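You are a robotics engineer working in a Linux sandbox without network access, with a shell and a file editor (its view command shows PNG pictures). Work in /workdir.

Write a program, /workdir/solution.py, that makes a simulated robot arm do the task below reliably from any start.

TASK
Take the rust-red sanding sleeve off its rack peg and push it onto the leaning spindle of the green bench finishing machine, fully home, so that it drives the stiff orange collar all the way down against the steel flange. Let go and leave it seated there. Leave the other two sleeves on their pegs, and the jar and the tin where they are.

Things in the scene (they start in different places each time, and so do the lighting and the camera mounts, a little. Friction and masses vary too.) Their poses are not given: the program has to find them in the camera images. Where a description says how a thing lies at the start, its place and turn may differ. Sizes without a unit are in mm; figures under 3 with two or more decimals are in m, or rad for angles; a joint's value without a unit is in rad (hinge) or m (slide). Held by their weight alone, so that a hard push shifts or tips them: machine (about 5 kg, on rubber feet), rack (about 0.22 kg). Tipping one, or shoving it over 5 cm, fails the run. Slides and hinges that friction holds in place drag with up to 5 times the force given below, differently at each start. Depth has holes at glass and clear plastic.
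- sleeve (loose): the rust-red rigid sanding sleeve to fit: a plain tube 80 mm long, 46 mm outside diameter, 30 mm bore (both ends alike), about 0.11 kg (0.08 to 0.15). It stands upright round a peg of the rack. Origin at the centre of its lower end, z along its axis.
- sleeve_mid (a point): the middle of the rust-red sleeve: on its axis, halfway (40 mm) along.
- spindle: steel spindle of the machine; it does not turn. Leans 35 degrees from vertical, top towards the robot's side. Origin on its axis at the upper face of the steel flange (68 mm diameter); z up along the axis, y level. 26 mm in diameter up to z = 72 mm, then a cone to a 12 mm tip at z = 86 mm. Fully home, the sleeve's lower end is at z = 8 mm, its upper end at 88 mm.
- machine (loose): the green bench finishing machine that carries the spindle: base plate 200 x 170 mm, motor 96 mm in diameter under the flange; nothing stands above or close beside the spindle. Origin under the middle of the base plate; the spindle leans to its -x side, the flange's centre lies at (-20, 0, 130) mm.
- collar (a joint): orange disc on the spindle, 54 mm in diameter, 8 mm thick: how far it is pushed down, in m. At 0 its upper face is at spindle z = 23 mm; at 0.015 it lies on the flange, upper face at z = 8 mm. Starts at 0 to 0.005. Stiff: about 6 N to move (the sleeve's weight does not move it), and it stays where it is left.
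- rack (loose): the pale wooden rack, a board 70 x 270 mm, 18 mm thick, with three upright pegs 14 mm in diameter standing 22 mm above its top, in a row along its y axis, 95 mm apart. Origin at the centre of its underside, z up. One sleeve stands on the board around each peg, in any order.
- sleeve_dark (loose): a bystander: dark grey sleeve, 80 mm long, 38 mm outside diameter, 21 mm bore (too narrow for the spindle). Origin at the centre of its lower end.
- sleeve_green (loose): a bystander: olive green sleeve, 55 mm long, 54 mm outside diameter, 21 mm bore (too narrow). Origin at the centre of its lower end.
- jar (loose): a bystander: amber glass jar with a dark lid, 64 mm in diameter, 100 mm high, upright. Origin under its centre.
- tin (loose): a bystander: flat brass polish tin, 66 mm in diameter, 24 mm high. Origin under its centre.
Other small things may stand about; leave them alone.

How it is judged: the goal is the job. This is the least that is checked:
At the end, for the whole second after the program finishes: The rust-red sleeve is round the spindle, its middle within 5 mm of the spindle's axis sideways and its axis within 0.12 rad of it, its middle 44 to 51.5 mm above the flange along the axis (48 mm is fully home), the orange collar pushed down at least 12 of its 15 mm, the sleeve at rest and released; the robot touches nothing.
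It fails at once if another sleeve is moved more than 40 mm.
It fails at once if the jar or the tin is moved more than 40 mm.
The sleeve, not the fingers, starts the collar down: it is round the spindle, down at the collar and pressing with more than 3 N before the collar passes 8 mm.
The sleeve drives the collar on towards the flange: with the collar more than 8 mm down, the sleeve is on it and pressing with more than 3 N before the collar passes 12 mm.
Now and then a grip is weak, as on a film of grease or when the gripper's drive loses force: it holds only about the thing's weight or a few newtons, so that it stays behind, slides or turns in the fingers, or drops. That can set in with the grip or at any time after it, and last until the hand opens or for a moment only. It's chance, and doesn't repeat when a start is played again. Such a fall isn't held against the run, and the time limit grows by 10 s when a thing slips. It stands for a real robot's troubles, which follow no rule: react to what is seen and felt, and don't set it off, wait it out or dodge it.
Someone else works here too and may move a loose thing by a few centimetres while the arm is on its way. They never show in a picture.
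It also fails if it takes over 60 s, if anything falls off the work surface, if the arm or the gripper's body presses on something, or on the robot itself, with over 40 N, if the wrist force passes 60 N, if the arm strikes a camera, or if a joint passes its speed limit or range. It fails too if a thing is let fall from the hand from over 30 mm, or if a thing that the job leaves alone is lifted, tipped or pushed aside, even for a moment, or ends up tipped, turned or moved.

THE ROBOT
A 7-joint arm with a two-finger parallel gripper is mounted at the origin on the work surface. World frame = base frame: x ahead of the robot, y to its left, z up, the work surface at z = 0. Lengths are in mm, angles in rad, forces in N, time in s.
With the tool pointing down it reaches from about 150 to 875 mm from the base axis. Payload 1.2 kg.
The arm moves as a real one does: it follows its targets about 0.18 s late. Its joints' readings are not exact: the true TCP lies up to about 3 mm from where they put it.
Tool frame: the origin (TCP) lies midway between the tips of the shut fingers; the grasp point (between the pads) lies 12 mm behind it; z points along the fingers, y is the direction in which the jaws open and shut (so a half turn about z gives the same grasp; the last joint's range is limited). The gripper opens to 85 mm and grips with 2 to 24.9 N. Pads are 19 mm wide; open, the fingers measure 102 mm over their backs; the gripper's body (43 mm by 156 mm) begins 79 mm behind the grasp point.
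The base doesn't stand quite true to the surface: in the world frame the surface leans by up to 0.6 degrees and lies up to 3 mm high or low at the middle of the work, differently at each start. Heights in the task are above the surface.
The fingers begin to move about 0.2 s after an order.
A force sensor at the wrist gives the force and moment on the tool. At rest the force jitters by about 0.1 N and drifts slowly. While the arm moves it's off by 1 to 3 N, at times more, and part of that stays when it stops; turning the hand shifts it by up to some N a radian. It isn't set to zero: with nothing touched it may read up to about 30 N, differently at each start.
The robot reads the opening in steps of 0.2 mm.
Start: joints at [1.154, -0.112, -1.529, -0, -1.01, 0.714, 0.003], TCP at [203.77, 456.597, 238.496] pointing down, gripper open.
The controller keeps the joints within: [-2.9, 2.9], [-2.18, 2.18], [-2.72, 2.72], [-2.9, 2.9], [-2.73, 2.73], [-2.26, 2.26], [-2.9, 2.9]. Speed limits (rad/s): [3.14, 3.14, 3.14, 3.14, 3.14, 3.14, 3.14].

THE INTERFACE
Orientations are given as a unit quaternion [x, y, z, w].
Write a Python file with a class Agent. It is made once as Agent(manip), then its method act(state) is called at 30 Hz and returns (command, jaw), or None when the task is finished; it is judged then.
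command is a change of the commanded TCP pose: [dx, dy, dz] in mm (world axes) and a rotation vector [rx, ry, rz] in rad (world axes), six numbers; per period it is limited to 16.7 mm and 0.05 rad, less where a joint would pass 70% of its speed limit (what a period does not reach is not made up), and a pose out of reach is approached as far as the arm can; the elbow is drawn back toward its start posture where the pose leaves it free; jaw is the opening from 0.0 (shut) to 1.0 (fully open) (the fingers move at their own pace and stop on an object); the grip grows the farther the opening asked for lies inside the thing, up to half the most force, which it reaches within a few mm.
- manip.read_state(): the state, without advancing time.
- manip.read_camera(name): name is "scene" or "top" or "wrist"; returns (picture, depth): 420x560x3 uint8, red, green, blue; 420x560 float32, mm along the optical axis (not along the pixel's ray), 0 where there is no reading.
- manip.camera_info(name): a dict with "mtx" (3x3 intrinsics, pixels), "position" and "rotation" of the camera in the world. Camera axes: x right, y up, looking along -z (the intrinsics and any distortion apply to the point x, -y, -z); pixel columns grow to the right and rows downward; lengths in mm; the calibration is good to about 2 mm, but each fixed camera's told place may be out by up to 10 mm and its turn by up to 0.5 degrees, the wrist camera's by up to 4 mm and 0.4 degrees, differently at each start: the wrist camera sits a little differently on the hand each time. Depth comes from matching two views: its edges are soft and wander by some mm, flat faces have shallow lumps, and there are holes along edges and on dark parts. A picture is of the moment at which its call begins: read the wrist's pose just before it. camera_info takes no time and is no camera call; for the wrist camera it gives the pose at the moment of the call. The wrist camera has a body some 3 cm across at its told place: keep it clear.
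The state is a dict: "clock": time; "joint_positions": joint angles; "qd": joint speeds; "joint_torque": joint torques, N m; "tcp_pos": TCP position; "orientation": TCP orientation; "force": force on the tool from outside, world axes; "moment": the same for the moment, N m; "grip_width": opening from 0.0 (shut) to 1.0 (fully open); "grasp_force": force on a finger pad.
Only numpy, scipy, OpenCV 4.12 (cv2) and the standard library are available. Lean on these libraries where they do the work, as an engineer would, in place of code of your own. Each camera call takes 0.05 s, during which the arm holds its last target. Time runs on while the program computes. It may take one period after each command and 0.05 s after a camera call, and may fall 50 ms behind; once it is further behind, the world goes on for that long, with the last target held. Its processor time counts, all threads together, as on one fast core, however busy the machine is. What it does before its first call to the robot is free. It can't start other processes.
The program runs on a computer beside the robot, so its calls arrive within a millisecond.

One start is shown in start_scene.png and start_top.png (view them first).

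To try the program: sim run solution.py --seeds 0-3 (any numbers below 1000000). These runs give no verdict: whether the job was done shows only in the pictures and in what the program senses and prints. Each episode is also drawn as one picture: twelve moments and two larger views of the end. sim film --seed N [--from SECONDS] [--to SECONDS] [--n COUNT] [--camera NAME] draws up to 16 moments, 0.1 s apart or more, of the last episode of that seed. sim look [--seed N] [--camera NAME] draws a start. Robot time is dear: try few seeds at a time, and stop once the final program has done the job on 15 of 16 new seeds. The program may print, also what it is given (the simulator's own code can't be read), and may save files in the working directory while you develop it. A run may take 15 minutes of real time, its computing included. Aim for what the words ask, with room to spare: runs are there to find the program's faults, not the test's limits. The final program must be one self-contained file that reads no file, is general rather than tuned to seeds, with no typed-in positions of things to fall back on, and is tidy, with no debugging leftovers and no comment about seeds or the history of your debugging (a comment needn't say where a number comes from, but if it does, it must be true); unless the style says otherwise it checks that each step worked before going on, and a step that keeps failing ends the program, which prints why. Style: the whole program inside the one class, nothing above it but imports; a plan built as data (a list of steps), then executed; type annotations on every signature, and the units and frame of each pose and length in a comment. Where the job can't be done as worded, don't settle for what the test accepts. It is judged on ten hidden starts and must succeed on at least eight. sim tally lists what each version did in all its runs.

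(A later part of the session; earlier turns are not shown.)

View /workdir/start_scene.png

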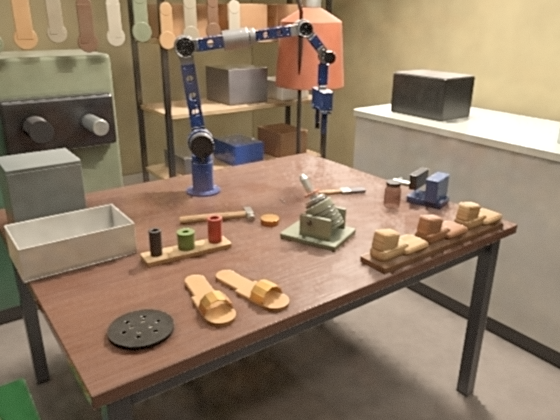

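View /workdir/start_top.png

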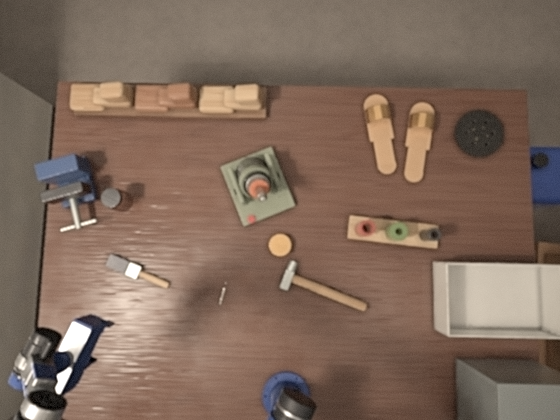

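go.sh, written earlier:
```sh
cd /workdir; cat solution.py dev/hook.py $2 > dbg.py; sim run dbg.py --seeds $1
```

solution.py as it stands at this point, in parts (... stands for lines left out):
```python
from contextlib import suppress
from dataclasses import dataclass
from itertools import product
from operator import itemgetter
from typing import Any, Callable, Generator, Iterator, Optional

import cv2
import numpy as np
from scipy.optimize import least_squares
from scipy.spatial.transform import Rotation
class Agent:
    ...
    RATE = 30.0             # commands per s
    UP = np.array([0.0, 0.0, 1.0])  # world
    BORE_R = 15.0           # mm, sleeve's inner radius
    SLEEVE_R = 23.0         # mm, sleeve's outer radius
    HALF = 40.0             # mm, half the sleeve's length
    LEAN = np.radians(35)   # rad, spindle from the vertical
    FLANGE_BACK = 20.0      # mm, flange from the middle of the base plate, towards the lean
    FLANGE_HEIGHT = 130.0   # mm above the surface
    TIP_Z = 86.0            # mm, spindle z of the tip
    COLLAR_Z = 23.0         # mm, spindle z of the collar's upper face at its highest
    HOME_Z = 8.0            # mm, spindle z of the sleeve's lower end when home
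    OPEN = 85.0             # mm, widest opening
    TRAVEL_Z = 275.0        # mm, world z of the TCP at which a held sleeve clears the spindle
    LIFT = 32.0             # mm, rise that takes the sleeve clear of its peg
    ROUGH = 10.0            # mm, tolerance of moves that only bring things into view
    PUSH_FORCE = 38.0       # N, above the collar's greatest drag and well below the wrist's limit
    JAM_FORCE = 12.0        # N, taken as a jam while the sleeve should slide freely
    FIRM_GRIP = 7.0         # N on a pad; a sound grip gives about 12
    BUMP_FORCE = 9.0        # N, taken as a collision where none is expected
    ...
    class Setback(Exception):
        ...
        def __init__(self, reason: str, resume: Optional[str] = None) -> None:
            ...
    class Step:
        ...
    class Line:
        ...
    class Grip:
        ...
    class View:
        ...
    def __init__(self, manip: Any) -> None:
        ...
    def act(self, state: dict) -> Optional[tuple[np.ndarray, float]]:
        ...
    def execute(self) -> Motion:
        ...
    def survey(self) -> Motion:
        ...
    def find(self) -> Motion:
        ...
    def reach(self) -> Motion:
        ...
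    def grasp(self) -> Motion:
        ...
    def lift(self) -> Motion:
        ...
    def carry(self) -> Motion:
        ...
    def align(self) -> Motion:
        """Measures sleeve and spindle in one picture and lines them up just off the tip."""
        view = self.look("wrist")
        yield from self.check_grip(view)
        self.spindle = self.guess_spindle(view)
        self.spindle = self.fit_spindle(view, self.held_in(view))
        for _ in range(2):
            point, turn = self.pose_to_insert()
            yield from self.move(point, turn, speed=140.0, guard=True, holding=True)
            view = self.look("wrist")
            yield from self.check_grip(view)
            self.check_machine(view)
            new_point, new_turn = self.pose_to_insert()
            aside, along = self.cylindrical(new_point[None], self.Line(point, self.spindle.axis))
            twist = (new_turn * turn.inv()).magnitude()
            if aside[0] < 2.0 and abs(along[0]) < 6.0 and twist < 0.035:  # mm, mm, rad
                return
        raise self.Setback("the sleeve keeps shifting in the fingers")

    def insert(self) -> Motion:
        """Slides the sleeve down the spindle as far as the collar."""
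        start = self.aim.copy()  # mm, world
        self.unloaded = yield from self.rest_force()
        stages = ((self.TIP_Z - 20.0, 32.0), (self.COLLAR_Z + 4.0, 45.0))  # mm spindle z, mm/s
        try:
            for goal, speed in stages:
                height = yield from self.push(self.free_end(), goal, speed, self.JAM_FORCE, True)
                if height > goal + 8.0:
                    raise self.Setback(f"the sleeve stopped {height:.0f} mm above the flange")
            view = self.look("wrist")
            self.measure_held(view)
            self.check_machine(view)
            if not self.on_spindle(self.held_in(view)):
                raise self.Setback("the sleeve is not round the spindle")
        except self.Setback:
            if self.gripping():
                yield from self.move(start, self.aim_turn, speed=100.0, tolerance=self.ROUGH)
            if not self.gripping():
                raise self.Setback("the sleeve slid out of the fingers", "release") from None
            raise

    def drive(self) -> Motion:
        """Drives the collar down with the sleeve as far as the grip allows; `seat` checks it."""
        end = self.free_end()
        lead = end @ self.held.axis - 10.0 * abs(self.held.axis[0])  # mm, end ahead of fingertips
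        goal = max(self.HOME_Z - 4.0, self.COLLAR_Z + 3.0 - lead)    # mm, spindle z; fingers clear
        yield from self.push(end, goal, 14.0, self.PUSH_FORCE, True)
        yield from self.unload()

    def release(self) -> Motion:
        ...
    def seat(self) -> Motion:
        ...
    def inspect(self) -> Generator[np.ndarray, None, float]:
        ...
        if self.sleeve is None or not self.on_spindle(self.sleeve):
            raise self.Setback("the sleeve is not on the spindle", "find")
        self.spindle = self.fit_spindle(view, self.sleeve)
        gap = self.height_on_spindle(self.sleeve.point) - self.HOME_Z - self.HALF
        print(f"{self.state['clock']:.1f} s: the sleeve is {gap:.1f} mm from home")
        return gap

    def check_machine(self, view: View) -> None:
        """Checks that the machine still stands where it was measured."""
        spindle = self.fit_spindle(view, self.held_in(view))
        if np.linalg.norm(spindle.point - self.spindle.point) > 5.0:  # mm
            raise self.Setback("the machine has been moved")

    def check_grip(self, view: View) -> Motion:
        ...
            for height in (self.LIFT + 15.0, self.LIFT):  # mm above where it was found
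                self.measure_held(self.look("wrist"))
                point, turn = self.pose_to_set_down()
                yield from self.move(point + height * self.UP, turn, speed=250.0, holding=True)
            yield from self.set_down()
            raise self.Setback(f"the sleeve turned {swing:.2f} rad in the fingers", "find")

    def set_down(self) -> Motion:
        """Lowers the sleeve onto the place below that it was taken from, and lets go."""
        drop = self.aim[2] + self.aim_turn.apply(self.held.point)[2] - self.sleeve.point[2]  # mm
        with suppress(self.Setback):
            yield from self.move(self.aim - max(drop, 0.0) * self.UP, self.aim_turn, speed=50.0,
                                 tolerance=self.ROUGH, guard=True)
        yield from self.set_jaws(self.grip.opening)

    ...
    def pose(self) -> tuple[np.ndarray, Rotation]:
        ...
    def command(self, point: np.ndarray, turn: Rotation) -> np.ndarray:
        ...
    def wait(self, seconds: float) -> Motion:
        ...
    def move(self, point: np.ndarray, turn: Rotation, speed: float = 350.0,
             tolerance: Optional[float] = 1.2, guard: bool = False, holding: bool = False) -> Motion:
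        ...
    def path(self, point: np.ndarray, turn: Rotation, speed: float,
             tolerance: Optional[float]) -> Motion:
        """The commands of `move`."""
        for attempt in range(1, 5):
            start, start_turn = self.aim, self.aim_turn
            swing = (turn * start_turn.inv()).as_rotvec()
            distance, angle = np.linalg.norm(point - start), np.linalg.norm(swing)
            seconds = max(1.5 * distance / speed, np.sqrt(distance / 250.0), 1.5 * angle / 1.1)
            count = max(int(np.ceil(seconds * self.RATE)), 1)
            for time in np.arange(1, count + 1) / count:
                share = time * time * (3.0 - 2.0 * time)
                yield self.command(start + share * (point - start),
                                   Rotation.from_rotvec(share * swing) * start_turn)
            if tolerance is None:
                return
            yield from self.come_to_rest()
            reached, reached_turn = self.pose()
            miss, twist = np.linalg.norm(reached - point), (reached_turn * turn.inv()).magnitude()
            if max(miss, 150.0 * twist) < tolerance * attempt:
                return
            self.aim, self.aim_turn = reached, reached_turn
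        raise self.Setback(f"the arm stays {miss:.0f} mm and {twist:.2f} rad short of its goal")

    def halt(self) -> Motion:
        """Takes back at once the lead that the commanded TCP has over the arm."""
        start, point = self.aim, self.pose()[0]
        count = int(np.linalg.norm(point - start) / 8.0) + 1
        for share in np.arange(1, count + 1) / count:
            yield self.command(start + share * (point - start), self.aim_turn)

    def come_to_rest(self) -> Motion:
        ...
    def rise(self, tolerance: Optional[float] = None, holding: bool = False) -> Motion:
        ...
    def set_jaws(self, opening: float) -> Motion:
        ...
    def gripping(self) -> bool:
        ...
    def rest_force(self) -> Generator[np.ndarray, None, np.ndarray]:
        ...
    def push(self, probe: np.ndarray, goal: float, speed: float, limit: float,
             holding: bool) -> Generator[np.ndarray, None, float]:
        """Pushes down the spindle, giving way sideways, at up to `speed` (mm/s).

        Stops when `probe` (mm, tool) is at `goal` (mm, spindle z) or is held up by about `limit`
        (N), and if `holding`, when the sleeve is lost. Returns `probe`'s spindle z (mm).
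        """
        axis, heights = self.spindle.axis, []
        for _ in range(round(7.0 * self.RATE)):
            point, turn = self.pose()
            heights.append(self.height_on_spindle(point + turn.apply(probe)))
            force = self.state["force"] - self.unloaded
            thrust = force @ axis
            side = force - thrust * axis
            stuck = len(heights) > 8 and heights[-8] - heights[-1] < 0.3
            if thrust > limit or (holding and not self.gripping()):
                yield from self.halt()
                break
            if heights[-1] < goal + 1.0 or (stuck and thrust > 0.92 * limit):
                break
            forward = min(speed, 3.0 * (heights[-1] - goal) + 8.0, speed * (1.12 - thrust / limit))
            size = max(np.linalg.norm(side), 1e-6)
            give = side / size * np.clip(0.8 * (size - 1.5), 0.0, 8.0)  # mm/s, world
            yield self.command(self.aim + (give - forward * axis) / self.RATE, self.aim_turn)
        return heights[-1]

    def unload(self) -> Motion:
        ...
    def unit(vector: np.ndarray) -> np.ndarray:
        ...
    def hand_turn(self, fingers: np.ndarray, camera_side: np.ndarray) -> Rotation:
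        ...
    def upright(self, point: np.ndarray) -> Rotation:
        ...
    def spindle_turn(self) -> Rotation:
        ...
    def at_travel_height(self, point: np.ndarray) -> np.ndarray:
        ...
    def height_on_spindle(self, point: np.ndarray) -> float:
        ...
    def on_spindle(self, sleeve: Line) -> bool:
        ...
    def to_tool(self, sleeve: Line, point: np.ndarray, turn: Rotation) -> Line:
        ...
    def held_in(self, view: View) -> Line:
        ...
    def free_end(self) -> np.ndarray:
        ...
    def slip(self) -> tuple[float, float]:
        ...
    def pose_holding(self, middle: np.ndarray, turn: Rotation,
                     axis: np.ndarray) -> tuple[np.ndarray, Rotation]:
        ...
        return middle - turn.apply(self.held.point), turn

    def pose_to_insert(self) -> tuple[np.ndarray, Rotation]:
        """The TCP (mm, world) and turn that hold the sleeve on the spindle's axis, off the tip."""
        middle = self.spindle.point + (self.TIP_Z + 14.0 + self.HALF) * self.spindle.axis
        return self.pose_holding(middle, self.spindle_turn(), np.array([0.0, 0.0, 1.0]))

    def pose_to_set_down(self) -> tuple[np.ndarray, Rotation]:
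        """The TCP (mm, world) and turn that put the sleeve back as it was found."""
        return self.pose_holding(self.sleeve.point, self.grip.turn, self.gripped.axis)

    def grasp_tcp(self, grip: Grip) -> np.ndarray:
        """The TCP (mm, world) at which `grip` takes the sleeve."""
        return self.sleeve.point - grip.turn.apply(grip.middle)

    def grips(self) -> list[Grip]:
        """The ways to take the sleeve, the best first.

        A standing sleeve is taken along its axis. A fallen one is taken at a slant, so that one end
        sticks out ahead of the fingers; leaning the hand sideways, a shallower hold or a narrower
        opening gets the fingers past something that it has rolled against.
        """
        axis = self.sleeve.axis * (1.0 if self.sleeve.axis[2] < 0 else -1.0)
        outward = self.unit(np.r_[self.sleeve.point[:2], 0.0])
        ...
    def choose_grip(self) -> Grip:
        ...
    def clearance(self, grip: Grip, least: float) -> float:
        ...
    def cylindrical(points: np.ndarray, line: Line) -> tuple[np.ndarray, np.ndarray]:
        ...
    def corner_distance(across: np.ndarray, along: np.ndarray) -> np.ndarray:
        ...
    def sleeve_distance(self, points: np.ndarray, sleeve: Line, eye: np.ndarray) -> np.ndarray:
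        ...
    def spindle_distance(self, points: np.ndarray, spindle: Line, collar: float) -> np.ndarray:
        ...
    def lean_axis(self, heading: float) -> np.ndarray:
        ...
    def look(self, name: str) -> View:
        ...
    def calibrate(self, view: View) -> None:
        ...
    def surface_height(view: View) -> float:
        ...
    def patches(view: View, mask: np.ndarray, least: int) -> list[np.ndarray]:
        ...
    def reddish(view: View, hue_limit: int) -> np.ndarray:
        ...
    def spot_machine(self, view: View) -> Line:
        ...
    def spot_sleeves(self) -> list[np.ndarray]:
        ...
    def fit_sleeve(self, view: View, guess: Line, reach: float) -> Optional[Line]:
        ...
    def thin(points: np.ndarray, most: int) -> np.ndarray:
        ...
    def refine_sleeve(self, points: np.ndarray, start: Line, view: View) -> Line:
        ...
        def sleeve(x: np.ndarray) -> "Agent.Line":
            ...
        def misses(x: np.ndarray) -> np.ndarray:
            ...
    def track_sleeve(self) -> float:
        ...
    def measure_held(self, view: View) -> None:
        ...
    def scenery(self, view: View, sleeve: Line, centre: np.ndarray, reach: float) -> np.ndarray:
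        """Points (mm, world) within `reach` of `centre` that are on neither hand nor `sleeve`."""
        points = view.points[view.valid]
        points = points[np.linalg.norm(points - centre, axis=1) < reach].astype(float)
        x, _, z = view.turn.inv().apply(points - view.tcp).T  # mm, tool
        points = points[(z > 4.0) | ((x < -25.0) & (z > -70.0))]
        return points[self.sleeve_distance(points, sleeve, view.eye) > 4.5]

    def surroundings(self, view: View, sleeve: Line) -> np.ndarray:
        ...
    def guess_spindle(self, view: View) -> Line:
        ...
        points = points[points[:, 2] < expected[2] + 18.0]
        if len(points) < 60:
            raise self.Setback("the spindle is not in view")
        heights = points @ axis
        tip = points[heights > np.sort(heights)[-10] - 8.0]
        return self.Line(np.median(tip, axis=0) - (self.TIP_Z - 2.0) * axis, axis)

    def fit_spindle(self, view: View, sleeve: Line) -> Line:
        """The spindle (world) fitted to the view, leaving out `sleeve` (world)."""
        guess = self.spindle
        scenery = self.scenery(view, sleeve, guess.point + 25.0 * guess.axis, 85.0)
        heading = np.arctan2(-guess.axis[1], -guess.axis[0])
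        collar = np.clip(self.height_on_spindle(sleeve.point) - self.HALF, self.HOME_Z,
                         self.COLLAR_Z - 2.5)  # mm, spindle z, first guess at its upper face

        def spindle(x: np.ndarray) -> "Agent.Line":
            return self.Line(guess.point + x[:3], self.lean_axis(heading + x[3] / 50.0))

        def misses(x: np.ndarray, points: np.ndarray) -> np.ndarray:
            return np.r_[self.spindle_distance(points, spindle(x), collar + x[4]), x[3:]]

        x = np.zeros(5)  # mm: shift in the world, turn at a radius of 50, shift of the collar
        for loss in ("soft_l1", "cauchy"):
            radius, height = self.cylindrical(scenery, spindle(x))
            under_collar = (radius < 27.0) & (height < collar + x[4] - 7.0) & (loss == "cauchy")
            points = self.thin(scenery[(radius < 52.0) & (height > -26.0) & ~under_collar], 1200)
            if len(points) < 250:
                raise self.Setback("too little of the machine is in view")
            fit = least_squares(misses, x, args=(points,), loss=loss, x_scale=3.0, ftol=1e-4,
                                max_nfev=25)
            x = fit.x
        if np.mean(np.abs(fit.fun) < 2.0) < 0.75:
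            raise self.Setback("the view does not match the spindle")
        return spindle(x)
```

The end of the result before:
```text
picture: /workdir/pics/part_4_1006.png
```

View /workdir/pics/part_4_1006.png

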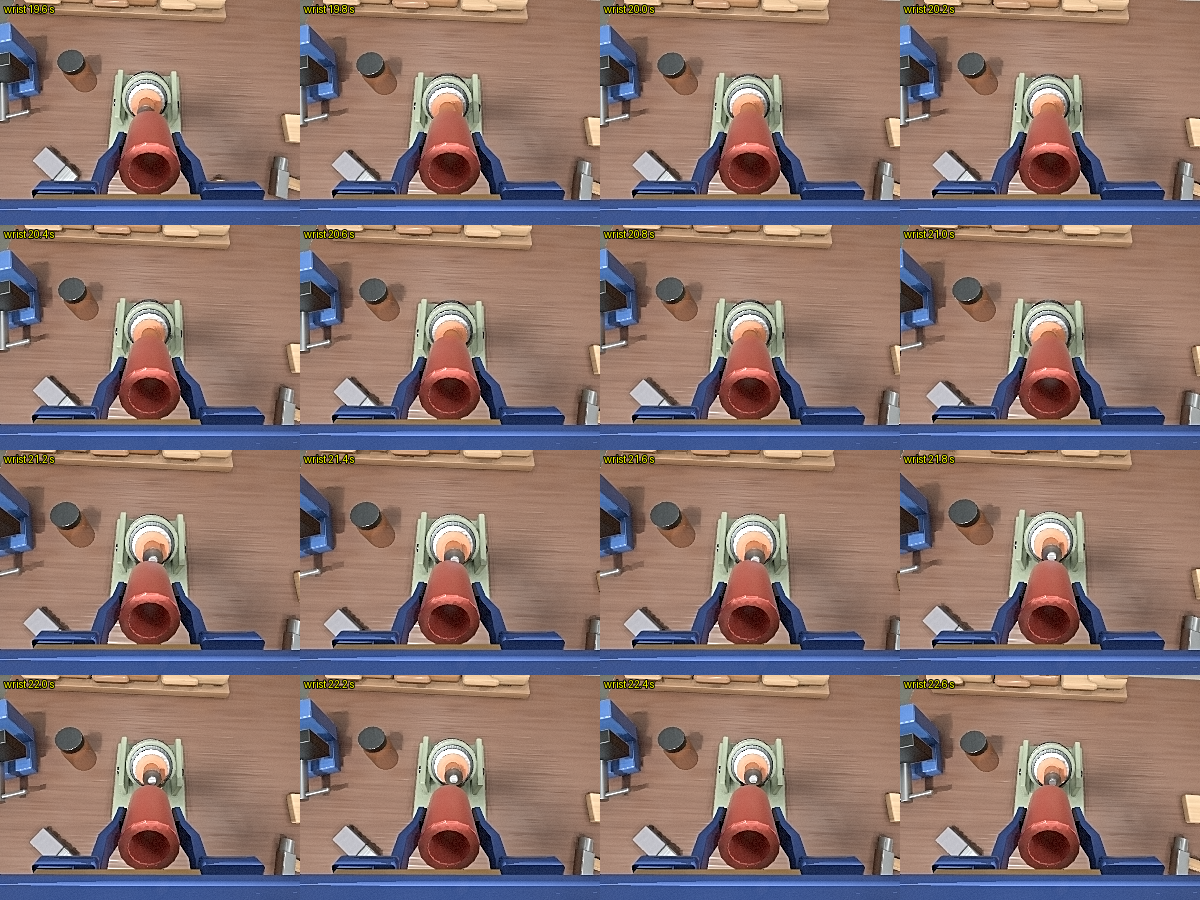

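```bash
cd /workdir; python3 - <<'E'
exec(open('dev/ed.py').read())
between("    def insert(self)","    def drive(self)",'''    def insert(self) -> Motion:
        """Slides the sleeve down the spindle as far as the collar, watching the machine."""
        away = self.aim + 25.0 * self.spindle.axis  # mm, world, where to back off to
        self.unloaded = yield from self.rest_force()
        stages = ((self.TIP_Z - 20.0, 32.0), (self.COLLAR_Z + 4.0, 55.0))  # mm spindle z, mm/s
        try:
            for goal, speed in stages:
                height = yield from self.watch(
                    self.push(self.free_end(), goal, speed, self.JAM_FORCE, True))
                if height > goal + 8.0:
                    raise self.Setback(f"the sleeve stopped {height:.0f} mm above the flange")
            view = self.look("wrist")
            self.measure_held(view)
            self.check_machine(view)
            if not self.on_spindle(self.held_in(view)):
                raise self.Setback("the sleeve is not round the spindle")
        except self.Setback:
            yield from self.halt()
            if self.gripping():
                yield from self.move(away, self.aim_turn, speed=100.0, tolerance=self.ROUGH)
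            if not self.gripping():
                raise self.Setback("the sleeve slid out of the fingers", "release") from None
            self.measure_held(self.look("wrist"))
            raise

''')
between("    def check_machine(self","    def set_down(self)",'''    def watch(self, motion: Motion) -> Generator[np.ndarray, None, float]:
        """Runs the push `motion`, checking every few periods that the machine has not been moved."""
        for period in count():
            if period % 4 == 0:
                self.check_machine(self.look("wrist"))
            try:
                yield next(motion)
            except StopIteration as finished:
                return finished.value

    def check_machine(self, view: View) -> None:
        """Checks that the machine still stands where it was measured; fits it only if in doubt."""
        sleeve, collar = self.held_in(view), self.COLLAR_Z - 2.5  # world; mm, spindle z
        points = self.spindle_points(self.around_spindle(view, sleeve), self.spindle, collar)
        if np.mean(np.abs(self.spindle_distance(points, self.spindle, collar)) < 3.5) > 0.85:
            return
        if np.linalg.norm(self.fit_spindle(view, sleeve).point - self.spindle.point) > 5.0:  # mm
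            raise self.Setback("the machine has been moved")

    def check_grip(self, view: View) -> Motion:
        """Measures the held sleeve, and takes it back for a new grip if it has turned so far away
        from the camera that the hand would have to lie flat to put it on."""
        self.measure_held(view)
        swing = np.arcsin(self.held.axis[0])  # rad, about tool y
        if swing < 0.4:
            return
        point, turn = self.pose_to_set_down()
        yield from self.rise(holding=True)
        yield from self.move(self.at_travel_height(point), turn, tolerance=self.ROUGH, holding=True)
        for height in (self.LIFT + 30.0, self.LIFT):  # mm above where it was found
            self.measure_held(self.look("wrist"))
            point, turn = self.pose_to_set_down()
            yield from self.move(point + height * self.UP, turn, speed=250.0, holding=True)
        yield from self.set_down()
        raise self.Setback(f"the sleeve turned {swing:.2f} rad in the fingers", "find")

''')
between("    def pose_to_set_down(self)","    def grasp_tcp",'''    def pose_to_set_down(self) -> tuple[np.ndarray, Rotation]:
        """A TCP (mm, world) and turn that put the sleeve back as it was found, with room to spare."""
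        found = self.grip.turn.apply(self.gripped.axis)  # world, the sleeve's axis
        for yaw in np.radians([0, 30, -30, 60, -60]):
            turn = Rotation.from_rotvec(yaw * found) * self.grip.turn
            point, turn = self.pose_holding(self.sleeve.point, turn, self.gripped.axis)
            steep = turn.apply([0.0, 0.0, 1.0])[2] < -0.5  # fingers within 60 degrees of down
            if steep and self.clearance(self.Grip(turn, self.held.point, self.grip.opening), 5.0) > 5.0:
                return point, turn
        raise self.Setback("the sleeve lies too askew in the fingers to be put back")

''')
between("    def fit_spindle(self","        def spindle(x",'''    def around_spindle(self, view: View, sleeve: Line) -> np.ndarray:
        """Points (mm, world) near the spindle, leaving out `sleeve` (world)."""
        return self.scenery(view, sleeve, self.spindle.point + 25.0 * self.spindle.axis, 85.0)

    def spindle_points(self, points: np.ndarray, spindle: Line, collar: float) -> np.ndarray:
        """Those `points` (mm, world) that should lie on the stepped outline of `spindle` (world),
        which leaves out the gap under the collar at `collar` (mm, spindle z)."""
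        radius, height = self.cylindrical(points, spindle)
        under_collar = (radius < 27.0) & (height < collar - 7.0)
        points = self.thin(points[(radius < 52.0) & (height > -26.0) & ~under_collar], 1200)
        if len(points) < 250:
            raise self.Setback("the machine is not in view where it was")
        return points

    def fit_spindle(self, view: View, sleeve: Line) -> Line:
        """The spindle (world) fitted to the view, leaving out `sleeve` (world)."""
        guess, scenery = self.spindle, self.around_spindle(view, sleeve)
        heading = np.arctan2(-guess.axis[1], -guess.axis[0])
        collar = np.clip(self.height_on_spindle(sleeve.point) - self.HALF, self.HOME_Z,
                         self.COLLAR_Z - 2.5)  # mm, spindle z, first guess at its upper face

''')
between('''        for loss in ("soft_l1", "cauchy"):''',"            fit = least_squares(misses, x, args",'''        for loss, gap_top in (("soft_l1", -np.inf), ("cauchy", collar)):
            points = self.spindle_points(scenery, spindle(x), gap_top + x[4])
''')
rep("from itertools import product","from itertools import count, product")
s=s.replace("count = max(int(np.ceil(seconds","periods = max(int(np.ceil(seconds").replace("count = int(np.linalg.norm(point - start) / 8.0)","periods = int(np.linalg.norm(point - start) / 8.0)").replace("np.arange(1, count + 1) / count","np.arange(1, periods + 1) / periods")
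rep('''            if thrust > limit or (holding''','''            if np.linalg.norm(force) > limit + 2.0 or (holding''')
rep('''        points = view.points[view.valid]
        points = points[np.linalg.norm(points - centre, axis=1) < reach].astype(float)
''','''        box = cv2.inRange(view.points, tuple(centre - reach), tuple(centre + reach)) > 0
        points = view.points[view.valid & box].astype(float)
        points = points[np.linalg.norm(points - centre, axis=1) < reach]
''')
save()
E
cat >> dev/hook.py <<'E'
    def spindle_distance(s,*a):
        r=super().spindle_distance(*a); s.sh=getattr(s,'sh',[]); s.sh.append(np.mean(abs(r)<3.5)); return r
    def check_machine(s,v):
        s.sh=[]; s.V.pop()
        try: super().check_machine(v)
        finally: print('  chk %.1f h %.0f share %.2f'%(s.state['clock'],s.height_on_spindle(v.tcp+v.turn.apply(s.free_end())),s.sh[0] if s.sh else -1),end=';')
E
rm dev/v_* dev/r_*; for s in 1009 1013 1006; do bash dev/go.sh $s | sed 's/array//g' | grep -vE "^ +(sleeve|grip|spots|shift)"; done
```

```text
seed 1009: ran (28.62 s)
  peaks (forces smoothed over 0.04 s; joint_speed as a share of its limit): {'wrist_N': 25.84, 'joint_speed': 0.57}; upsets: ['machine was moved 32 mm at 15.7 s']
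  printed:
    id 6528
    > survey 0.0
    > find 0.1
    > reach 5.2
    > grasp 7.3
    > lift 9.7
      held [ -0.56  -0.15 -10.55] [0.5  0.59] 46.6 12.4
    > carry 10.5
    > align 14.1
      held [-0.45 -0.26 -7.72] [0.6  0.03] 46.6 12.4
      spindle [457.15  89.2  130.13] 2.8 0.04
      held [-0.49 -0.22 -7.75] [0.4  0.12] 46.6 12.4
      chk 15.4 h 100 share 1.00;> insert 15.4
      chk 15.6 h 100 share 1.00;  chk 15.7 h 100 share 0.21;  held [-0.26 -0.19 -7.89] [2.64 0.01] 46.6 12.4
    16.7 s, insert: the view does not match the spindle
    > carry 16.7
    > align 17.8
      held [-0.27 -0.27 -7.81] [ 2.55 -0.02] 46.6 12.4
      spindle [432.98  69.14 129.83] 2.5 0.04
      held [-0.35 -0.23 -7.83] [ 2.33 -0.09] 46.6 12.4
      chk 18.9 h 100 share 1.00;> insert 18.9
      chk 19.1 h 100 share 1.00;  chk 19.3 h 99 share 1.00;  chk 19.5 h 96 share 1.00;  chk 19.7 h 92 share 1.00;  chk 19.9 h 87 share 1.00;  chk 20.1 h 83 share 1.00;  chk 20.2 h 79 share 1.00;  chk 20.4 h 74 share 1.00;  chk 20.6 h 70 share 1.00;  chk 20.8 h 67 share 1.00;  push to 66.7 thrust max 0.4 end 0.1 side 1.3 t 1.2
      chk 20.8 h 66 share 1.00;  chk 21.0 h 64 share 1.00;  chk 21.2 h 57 share 1.00;  chk 21.4 h 50 share 1.00;  chk 21.6 h 43 share 1.00;  chk 21.8 h 36 share 1.00;  chk 21.9 h 30 share 1.00;  push to 27.8 thrust max 0.6 end 0.3 side 1.0 t 0.9
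      held [-0.3  -0.3  -7.78] [ 2.51 -0.22] 46.6 12.4
      chk 22.0 h 28 share 1.00;> drive 22.0
      push to 4.9 thrust max 26.6 end 25.8 side 5.1 t 2.7
    > release 25.2
    > seat 26.7
      spindle [433.33  69.41 130.35] 2.7 0.06
    27.3 s: the sleeve is 0.0 mm from home
      gap 0.03
    Done: the sleeve is seated and the hand is clear.
seed 1009 drawn, picture: /workdir/pics/film_88_1009.png
1 run
seed 1013: ran (31.92 s)
  peaks (forces smoothed over 0.04 s; joint_speed as a share of its limit): {'wrist_N': 25.47, 'joint_speed': 0.28}; upsets: ['machine was moved 30 mm at 18.1 s']
  printed:
    id 16173
    > survey 0.0
    > find 0.1
    > reach 6.0
    > grasp 8.1
    > lift 10.9
      held [ -1.13  -0.03 -11.95] [0.07 0.1 ] 46.4 12.4
    > carry 11.7
    > align 15.4
      held [ -1.12  -0.02 -12.16] [0.11 0.14] 46.4 12.4
      spindle [623.48 109.41 129.27] 8.5 0.05
      held [ -1.07   0.1  -12.2 ] [0.24 0.27] 46.4 12.4
      chk 16.8 h 100 share 1.00;> insert 16.8
      chk 17.0 h 100 share 1.00;  chk 17.2 h 99 share 1.00;  chk 17.4 h 97 share 1.00;  chk 17.5 h 93 share 1.00;  chk 17.7 h 89 share 1.00;  chk 17.9 h 83 share 1.00;  chk 18.1 h 79 share 1.00;  chk 18.3 h 75 share 0.24;  held [ -1.09   0.   -12.25] [0.07 0.11] 46.4 12.4
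    19.4 s, insert: the view does not match the spindle
    > carry 19.4
    > align 20.8
      held [ -1.09  -0.08 -12.24] [ 0.2  -0.01] 46.4 12.4
      spindle [653.31 114.72 129.52] 8.3 0.03
      held [ -1.1   -0.08 -12.17] [0.14 0.17] 46.4 12.4
      chk 22.3 h 100 share 1.00;> insert 22.3
      chk 22.5 h 100 share 1.00;  chk 22.7 h 99 share 1.00;  chk 22.9 h 96 share 1.00;  chk 23.1 h 93 share 1.00;  chk 23.2 h 89 share 1.00;  chk 23.4 h 84 share 1.00;  chk 23.6 h 79 share 1.00;  chk 23.8 h 75 share 1.00;  chk 24.0 h 70 share 1.00;  chk 24.1 h 67 share 1.00;  push to 66.7 thrust max 0.7 end 0.2 side 0.8 t 1.2
      chk 24.2 h 66 share 1.00;  chk 24.4 h 64 share 1.00;  chk 24.6 h 57 share 1.00;  chk 24.8 h 50 share 1.00;  chk 24.9 h 43 share 1.00;  chk 25.1 h 36 share 1.00;  chk 25.3 h 30 share 1.00;  push to 27.7 thrust max 0.8 end -0.4 side 0.9 t 0.9
      held [ -1.07  -0.04 -12.16] [0.11 0.19] 46.4 12.4
      chk 25.4 h 28 share 1.00;> drive 25.4
      push to 4.8 thrust max 26.8 end 26.0 side 4.5 t 2.7
    > release 28.5
    > seat 30.1
      spindle [652.75 115.54 128.81] 8.1 0.05
    30.6 s: the sleeve is 0.5 mm from home
      gap 0.52
    Done: the sleeve is seated and the hand is clear.
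seed 1013 drawn, picture: /workdir/pics/film_89_1013.png
1 run
seed 1006: ran (29.55 s)
  peaks (forces smoothed over 0.04 s; joint_speed as a share of its limit): {'wrist_N': 26.8, 'joint_speed': 0.44}; upsets: ['machine was moved 27 mm at 15.7 s']
  printed:
    id 160
    > survey 0.0
    > find 0.1
    > reach 4.4
    > grasp 6.4
    > lift 8.7
      held [ -0.12  -0.3  -10.82] [-0.7  0.6] 46.1 12.4
    > carry 9.6
    > align 13.0
      held [ -0.1   -0.22 -10.76] [-0.65  0.68] 46.1 12.4
      spindle [505.73 312.61 133.  ] 0.8 0.05
      held [ -0.11  -0.27 -10.82] [-0.65  0.65] 46.1 12.4
      chk 14.4 h 100 share 1.00;> insert 14.4
      chk 14.6 h 100 share 1.00;  chk 14.7 h 99 share 1.00;  chk 14.9 h 97 share 1.00;  chk 15.1 h 94 share 1.00;  chk 15.3 h 88 share 1.00;  chk 15.5 h 83 share 1.00;  chk 15.7 h 79 share 1.00;  chk 15.8 h 74 share 0.18;  held [ -0.13  -0.25 -10.76] [-0.67  0.48] 46.1 12.4
    17.1 s, insert: the view does not match the spindle
    > carry 17.1
    > align 18.1
      held [ -0.1   -0.31 -10.84] [-0.61  0.7 ] 46.1 12.4
      spindle [532.34 306.94 132.81] 0.9 0.05
      held [ -0.05  -0.24 -10.81] [-0.53  0.67] 46.1 12.4
      chk 19.6 h 100 share 1.00;> insert 19.6
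      chk 19.8 h 100 share 1.00;  chk 20.0 h 99 share 1.00;  chk 20.2 h 97 share 1.00;  chk 20.4 h 94 share 1.00;  chk 20.6 h 88 share 1.00;  chk 20.8 h 83 share 1.00;  chk 20.9 h 79 share 1.00;  chk 21.1 h 74 share 1.00;  chk 21.3 h 70 share 1.00;  chk 21.5 h 67 share 1.00;  push to 66.5 thrust max 0.3 end 0.2 side 1.1 t 1.2
      chk 21.5 h 66 share 1.00;  chk 21.7 h 64 share 1.00;  chk 21.9 h 58 share 1.00;  chk 22.1 h 50 share 1.00;  chk 22.3 h 43 share 1.00;  chk 22.4 h 36 share 1.00;  chk 22.6 h 30 share 1.00;  push to 27.6 thrust max 1.0 end 0.6 side 1.0 t 0.9
      held [ -0.05  -0.27 -10.84] [-0.63  0.74] 46.1 12.4
      chk 22.7 h 28 share 1.00;> drive 22.7
      push to 4.9 thrust max 27.4 end 24.6 side 5.9 t 2.9
    > release 26.2
    > seat 27.7
      spindle [532.94 307.78 133.15] 1.0 0.04
    28.2 s: the sleeve is 0.0 mm from home
      gap 0.01
    Done: the sleeve is seated and the hand is clear.
seed 1006 drawn, picture: /workdir/pics/film_90_1006.png
1 run
```

```bash
cd /workdir; sed -i 's/"the view does not match the spindle"/"the spindle is not where it was last seen"/' solution.py
for v in 21 40; do cat > dev/T$v.py <<E
_B=Agent
class Agent(_B):
    def choose_grip(s):
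        g=super().choose_grip()
        if hasattr(s,'g0'): return g
        s.g0=g; return s.Grip(g.turn*Rotation.from_rotvec([0,-np.radians($v),0]),g.middle,g.opening)
    def carry(s):
        if not hasattr(s,'dn'): s.dn=1; s.grip=s.g0; s.gripped=s.Line(s.g0.middle,np.array([0,0,1.]))
        yield from super().carry()
E
done
f(){ sed 's/array//g; s/  chk [0-9.]* h [0-9]* share \(1.00\|0.9[0-9]\);//g' | grep -vE "^ +(sleeve|spots|shift)"; }
rm dev/v_* dev/r_*; bash dev/go.sh 23 dev/T21.py | f; bash dev/go.sh 24 dev/T40.py | f; bash dev/go.sh 25 dev/drop.py | f
```

```text
seed 23: ran (30.62 s)
  peaks (forces smoothed over 0.04 s; joint_speed as a share of its limit): {'wrist_N': 26.23, 'joint_speed': 0.39}; upsets: ['machine was moved 27 mm at 15.8 s']
  printed:
    id 12502
    > survey 0.0
    > find 0.1
    > reach 4.8
      grip z [ 0.  0. -1.] y [0.89 0.45 0.  ] [  0.   0. -10.] 85.0 room 19.8 0.02
    > grasp 7.8
    > lift 10.6
      held [  0.53  -0.23 -10.94] [20.4   0.31] 44.9 12.4
    > carry 11.5
    > align 15.2
      held [  0.46  -0.31 -10.97] [20.37  0.22] 44.9 12.4
      spindle [546.02 177.64 132.59] -5.0 0.03
      held [  0.52  -0.23 -11.  ] [20.4   0.51] 44.9 12.4
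      spindle [567.61 195.04 132.87] -4.6 0.09
      chk 16.9 h 99 share 0.18;16.9 s, align: the machine has been moved
    > carry 16.9
    > align 18.4
      held [  0.54  -0.25 -10.98] [20.44  0.43] 44.9 12.4
      spindle [567.5  194.48 132.61] -4.9 0.04
      held [  0.56  -0.16 -10.96] [20.38  0.45] 44.9 12.4
    > insert 19.9
      push to 66.8 thrust max 0.6 end 0.0 side 0.9 t 1.2
      push to 27.8 thrust max 0.8 end -0.3 side 1.3 t 0.9
      held [  0.68  -0.15 -11.01] [20.37  0.42] 44.9 12.4
    > drive 22.9
      push to 5.0 thrust max 27.2 end 24.9 side 8.9 t 3.2
    > release 26.7
    > seat 28.2
      spindle [567.47 194.77 132.74] -5.0 0.04
    29.3 s: the sleeve is 0.3 mm from home
      gap 0.30
    Done: the sleeve is seated and the hand is clear.
seed 23 drawn, picture: /workdir/pics/film_91_23.png
1 run
seed 24: ran (48.17 s)
  peaks (forces smoothed over 0.04 s; joint_speed as a share of its limit): {'wrist_N': 28.6, 'joint_speed': 0.39}; upsets: ['machine was moved 35 mm at 33.9 s']
  printed:
    id 1847
    > survey 0.0
    > find 0.1
    > reach 4.9
      grip z [ 0.  0. -1.] y [0.12 0.99 0.  ] [  0.   0. -10.] 85.0 room 15.9 0.02
    > grasp 8.3
    > lift 11.1
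      held [  0.43  -0.16 -10.14] [36.6  0.9] 46.6 12.4
    > carry 12.0
    > align 15.4
      held [  0.41  -0.03 -10.22] [36.65  1.08] 46.6 12.4
      held [  0.44  -0.17 -10.11] [36.6   0.91] 46.6 12.4
      held [  0.49  -0.1  -10.16] [36.57  0.93] 46.6 12.4
    22.1 s, align: the sleeve turned 0.69 rad in the fingers
    > find 22.1
    > reach 25.3
      grip z [ 0.  0. -1.] y [0.12 0.99 0.  ] [  0.   0. -10.] 85.0 room 15.3 0.02
    > grasp 26.7
    > lift 29.0
      held [  0.33  -0.21 -10.49] [-0.31  0.68] 46.6 12.4
    > carry 29.9
    > align 33.1
      held [  0.34  -0.04 -10.62] [-0.29  0.91] 46.6 12.4
      spindle [523.77 244.11 133.33] 11.2 0.04
      held [  0.65  -0.19 -11.06] [11.86 -0.5 ] 46.6 12.5
      chk 34.9 h 102 share 0.38;34.9 s, align: the spindle is not where it was last seen
    > carry 34.9
    > align 36.5
      held [  0.63  -0.15 -10.97] [ 9.95 -0.3 ] 46.6 12.4
      spindle [492.08 229.91 133.1 ] 11.2 0.04
      held [  0.73  -0.09 -10.98] [10.23 -0.3 ] 46.6 12.4
    > insert 37.9
      push to 66.7 thrust max 0.8 end -0.4 side 0.7 t 1.2
      push to 27.7 thrust max 1.0 end -0.0 side 1.1 t 0.9
      held [  0.64  -0.08 -10.89] [10.18 -0.39] 46.6 12.4
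    > drive 40.9
      push to 5.0 thrust max 29.1 end 27.1 side 8.9 t 3.1
    > release 44.5
    > seat 46.1
      spindle [492.35 230.04 133.33] 11.2 0.04
    46.8 s: the sleeve is 0.1 mm from home
      gap 0.11
    Done: the sleeve is seated and the hand is clear.
seed 24 drawn, picture: /workdir/pics/film_92_24.png
1 run
seed 25: ran (39.83 s)
  peaks (forces smoothed over 0.04 s; joint_speed as a share of its limit): {'wrist_N': 22.08, 'joint_speed': 0.35}
  printed:
    id 709
    > survey 0.0
    > find 0.1
    > reach 5.2
      grip z [ 0.  0. -1.] y [0.58 0.82 0.  ] [  0.   0. -10.] 85.0 room 28.2 0.02
    > grasp 7.2
    > lift 9.6
      held [  0.08  -0.03 -10.7 ] [-0.05  0.04] 46.6 12.4
    > carry 10.5
    > align 13.4
      held [43.15  0.46 48.67] [0.37 0.38] 51.5 0.0
      spindle [668.26  -1.58 132.01] 5.6 0.03
    13.7 s, align: the sleeve has dropped
    > find 13.7
    > reach 16.2
      grip z [ 0.64  0.04 -0.77] y [-0.07  1.   -0.  ] [ 0.  0. -9.] 72.0 room 9.0 0.08
    > grasp 19.8
    > lift 22.5
      held [  1.35  -0.12 -10.07] [-43.92   0.54] 46.6 12.4
    > carry 23.3
    > align 25.6
      held [  1.56  -0.03 -10.16] [-43.93   0.35] 46.6 12.4
      spindle [668.42  -1.83 132.5 ] 5.4 0.04
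      held [  1.42  -0.07 -10.04] [-43.95   0.29] 46.6 12.4
    > insert 28.5
      push to 66.6 thrust max 0.2 end 0.1 side 0.7 t 1.2
      push to 27.7 thrust max 0.9 end -0.3 side 1.5 t 0.9
      held [-0.57 -0.05 -8.26] [-43.8    0.41] 46.6 12.4
    > drive 31.6
      push to 5.0 thrust max 22.1 end 22.1 side 3.5 t 2.9
    > release 35.2
    > seat 36.8
      spindle [668.05  -1.66 131.17] 5.3 0.05
    38.5 s: the sleeve is 0.3 mm from home
      gap 0.34
    Done: the sleeve is seated and the hand is clear.
seed 25 drawn, picture: /workdir/pics/film_93_25.png
1 run
```

```bash
cd /workdir; python3 - <<'E'
exec(open('dev/ed.py').read())
rep("(self.TIP_Z + 14.0 + self.HALF) * self.spindle.axis","(self.TIP_Z + self.STAND_OFF + self.HALF) * self.spindle.axis")
rep("    LIFT =","    STAND_OFF = 30.0        # mm from the tip at which the sleeve is lined up\n    LIFT =")
rep("self.aim + 25.0 * self.spindle.axis","self.aim + 10.0 * self.spindle.axis")
rep("lines them up just off the tip","lines them up off the tip")
save()
E
sim run solution.py --seeds 2000-2015
```

```text
seed 2000: ran (29.25 s)
  peaks (forces smoothed over 0.04 s; joint_speed as a share of its limit): {'wrist_N': 28.73, 'joint_speed': 0.33}; upsets: ['machine was moved 18 mm at 14.5 s']
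  printed:
    15.6 s, align: the machine has been moved
    27.9 s: the sleeve is -0.3 mm from home
    Done: the sleeve is seated and the hand is clear.
seed 2001: ran (25.41 s, 0.06 s of it while the program computed)
  peaks (forces smoothed over 0.04 s; joint_speed as a share of its limit): {'wrist_N': 28.45, 'joint_speed': 0.32}
  printed:
    24.0 s: the sleeve is -0.0 mm from home
    Done: the sleeve is seated and the hand is clear.
seed 2002: ran (26.78 s)
  peaks (forces smoothed over 0.04 s; joint_speed as a share of its limit): {'wrist_N': 25.72, 'joint_speed': 0.4}
  printed:
    25.4 s: the sleeve is 0.2 mm from home
    Done: the sleeve is seated and the hand is clear.
seed 2003: ran (25.22 s)
  peaks (forces smoothed over 0.04 s; joint_speed as a share of its limit): {'wrist_N': 28.21, 'joint_speed': 0.28}
  printed:
    23.9 s: the sleeve is -0.1 mm from home
    Done: the sleeve is seated and the hand is clear.
seed 2004: ran (27.38 s)
  peaks (forces smoothed over 0.04 s; joint_speed as a share of its limit): {'wrist_N': 24.85, 'joint_speed': 0.27}; upsets: ['machine was moved 35 mm at 13.8 s']
  printed:
    14.7 s, align: the machine has been moved
    26.0 s: the sleeve is 0.1 mm from home
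    Done: the sleeve is seated and the hand is clear.
seed 2005: ran (24.18 s)
  peaks (forces smoothed over 0.04 s; joint_speed as a share of its limit): {'wrist_N': 27.01, 'joint_speed': 0.27}
  printed:
    22.8 s: the sleeve is -0.1 mm from home
    Done: the sleeve is seated and the hand is clear.
seed 2006: ran (29.35 s)
  peaks (forces smoothed over 0.04 s; joint_speed as a share of its limit): {'wrist_N': 27.81, 'joint_speed': 0.36}; upsets: ['machine was moved 24 mm at 15.5 s']
  printed:
    16.8 s, insert: the machine has been moved
    28.0 s: the sleeve is 0.1 mm from home
    Done: the sleeve is seated and the hand is clear.
seed 2007: ran (24.82 s)
  peaks (forces smoothed over 0.04 s; joint_speed as a share of its limit): {'wrist_N': 25.93, 'joint_speed': 0.4}; upsets: ['machine was moved 34 mm at 7.7 s']
  printed:
    23.5 s: the sleeve is 0.2 mm from home
    Done: the sleeve is seated and the hand is clear.
seed 2008: ran (25.42 s)
  peaks (forces smoothed over 0.04 s; joint_speed as a share of its limit): {'wrist_N': 24.79, 'joint_speed': 0.38}
  printed:
    24.1 s: the sleeve is 0.4 mm from home
    Done: the sleeve is seated and the hand is clear.
seed 2009: ran (28.28 s)
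  peaks (forces smoothed over 0.04 s; joint_speed as a share of its limit): {'wrist_N': 25.4, 'joint_speed': 0.41}; upsets: ['machine was moved 31 mm at 14.1 s']
  printed:
    14.9 s, align: the spindle is not where it was last seen
    26.9 s: the sleeve is 0.5 mm from home
    Done: the sleeve is seated and the hand is clear.
seed 2010: ran (25.15 s)
  peaks (forces smoothed over 0.04 s; joint_speed as a share of its limit): {'wrist_N': 26.85, 'joint_speed': 0.36}
  printed:
    23.8 s: the sleeve is 0.3 mm from home
    Done: the sleeve is seated and the hand is clear.
seed 2011: ran (27.25 s)
  peaks (forces smoothed over 0.04 s; joint_speed as a share of its limit): {'wrist_N': 28.62, 'joint_speed': 0.33}
  printed:
    25.9 s: the sleeve is 0.5 mm from home
    Done: the sleeve is seated and the hand is clear.
seed 2012: ran (23.95 s)
  peaks (forces smoothed over 0.04 s; joint_speed as a share of its limit): {'wrist_N': 25.73, 'joint_speed': 0.38}
  printed:
    22.6 s: the sleeve is 0.1 mm from home
    Done: the sleeve is seated and the hand is clear.
seed 2013: ran (28.28 s)
  peaks (forces smoothed over 0.04 s; joint_speed as a share of its limit): {'wrist_N': 29.2, 'joint_speed': 0.32}; upsets: ['machine was moved 24 mm at 13.8 s']
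  printed:
    14.1 s, align: the machine has been moved
    26.9 s: the sleeve is 0.7 mm from home
    Done: the sleeve is seated and the hand is clear.
seed 2014: ran (28.92 s)
  peaks (forces smoothed over 0.04 s; joint_speed as a share of its limit): {'wrist_N': 29.78, 'joint_speed': 0.28}; upsets: ['machine was moved 28 mm at 14.9 s']
  printed:
    15.9 s, insert: the machine has been moved
    27.6 s: the sleeve is 0.3 mm from home
    Done: the sleeve is seated and the hand is clear.
seed 2015: ran (30.28 s)
  peaks (forces smoothed over 0.04 s; joint_speed as a share of its limit): {'wrist_N': 28.72, 'joint_speed': 0.31}; upsets: ['machine was moved 31 mm at 16.2 s']
  printed:
    17.2 s, insert: the machine has been moved
    28.9 s: the sleeve is -0.2 mm from home
    Done: the sleeve is seated and the hand is clear.
seed 2000 drawn, picture: /workdir/pics/film_109_2000.png
seed 2001 drawn, picture: /workdir/pics/film_109_2001.png
seed 2002 drawn, picture: /workdir/pics/film_109_2002.png
seed 2003 drawn, picture: /workdir/pics/film_109_2003.png
seed 2004 drawn, picture: /workdir/pics/film_109_2004.png
seed 2005 drawn, picture: /workdir/pics/film_109_2005.png
seed 2006 drawn, picture: /workdir/pics/film_109_2006.png
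seed 2007 drawn, picture: /workdir/pics/film_109_2007.png
seed 2008 drawn, picture: /workdir/pics/film_109_2008.png
seed 2009 drawn, picture: /workdir/pics/film_109_2009.png
seed 2010 drawn, picture: /workdir/pics/film_109_2010.png
seed 2011 drawn, picture: /workdir/pics/film_109_2011.png
seed 2012 drawn, picture: /workdir/pics/film_109_2012.png
seed 2013 drawn, picture: /workdir/pics/film_109_2013.png
seed 2014 drawn, picture: /workdir/pics/film_109_2014.png
seed 2015 drawn, picture: /workdir/pics/film_109_2015.png
16 run
```

```bash
cd /workdir; python3 - <<'E'
import cv2,numpy as np
t=[]
for s in range(2000,2016):
    im=cv2.imread('pics/film_109_%d.png'%s)
    a=im[800:1010,200:400];b=cv2.resize(im[780:1010,690:1090],(365,210));x=np.hstack([a,b]);cv2.putText(x,str(s),(3,18),0,.6,(0,255,255),2);t.append(x)
cv2.imwrite('dev/a.png',np.vstack([np.hstack(t[i:i+4]) for i in range(0,16,4)]))
E
sim tally | tail -8; grep -nE "lambda|seed|open\(" solution.py; python3 - <<'E'
import ast
t=ast.parse(open('/workdir/solution.py').read())
print([type(n).__name__ for n in t.body])
print([n.name for n in ast.walk(t) if isinstance(n,ast.FunctionDef) and (n.returns is None or any(a.annotation is None and a.arg!='self' for a in n.args.args))])
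src=open('/workdir/solution.py').read()
print([n.name for n in ast.walk(t) if isinstance(n,ast.FunctionDef) and src.count(n.name)<2])
E
rm -f dbg.py probe.py dev/v_* dev/r_*
```

View /workdir/dev/a.png

```text
version 16, dbg.py: 1 runs, on seeds 19; peak wrist force 23 N, highest fall 107 mm, largest shift of a thing to be left alone 0 mm
version 17, dbg.py: 3 runs, on seeds 20-22; peak wrist force 23 N, highest fall 188 mm, largest shift of a thing to be left alone 14 mm
version 18, solution.py: 16 runs, on seeds 1000-1015; peak wrist force 30 N, highest fall 0 mm, largest shift of a thing to be left alone 2 mm
version 19, dbg.py: 3 runs, on seeds 1006,1009,1013; peak wrist force 27 N, highest fall 0 mm, largest shift of a thing to be left alone 0 mm
version 20, dbg.py: 1 runs, on seeds 23; peak wrist force 26 N, highest fall 0 mm, largest shift of a thing to be left alone 0 mm
version 21, dbg.py: 1 runs, on seeds 24; peak wrist force 29 N, highest fall 0 mm, largest shift of a thing to be left alone 0 mm
version 22, dbg.py: 1 runs, on seeds 25; peak wrist force 22 N, highest fall 166 mm, largest shift of a thing to be left alone 5 mm
version 23, solution.py as it stands: 16 runs, on seeds 2000-2015; peak wrist force 30 N, highest fall 0 mm, largest shift of a thing to be left alone 0 mm
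['ImportFrom', 'ImportFrom', 'ImportFrom', 'ImportFrom', 'ImportFrom', 'Import', 'Import', 'ImportFrom', 'ImportFrom', 'ClassDef']
[]
['act']
```

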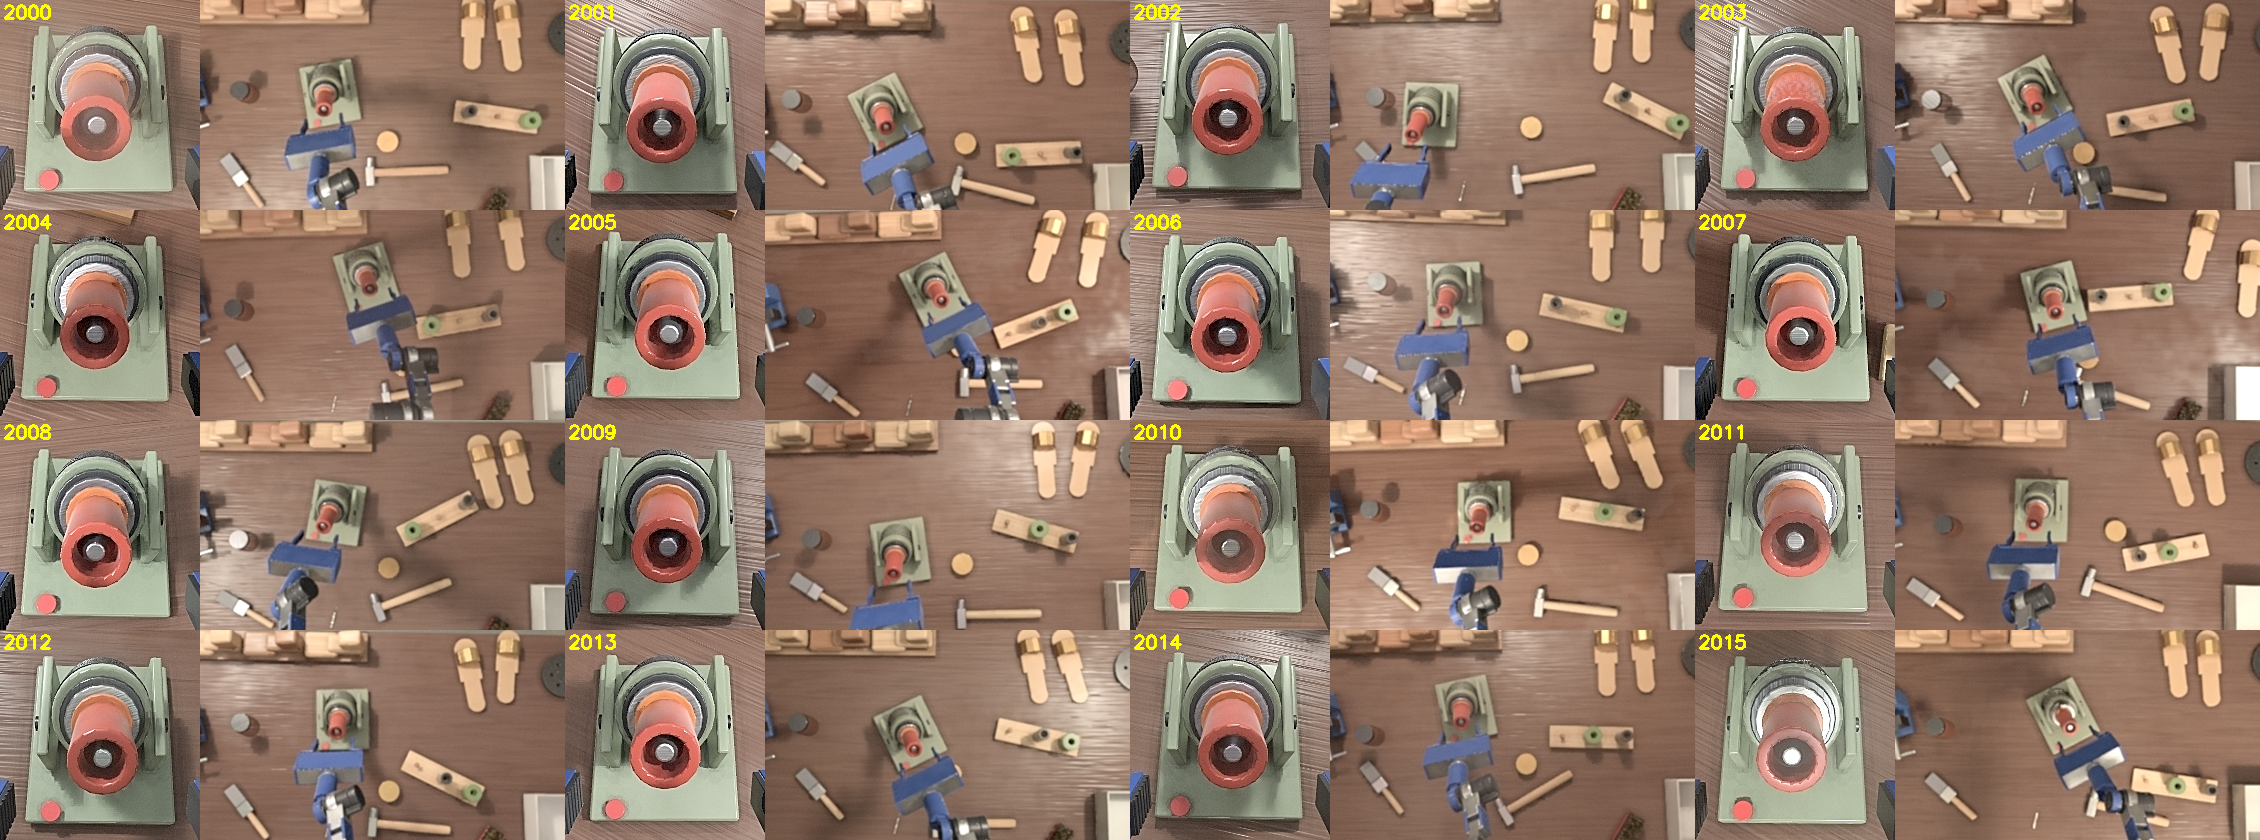

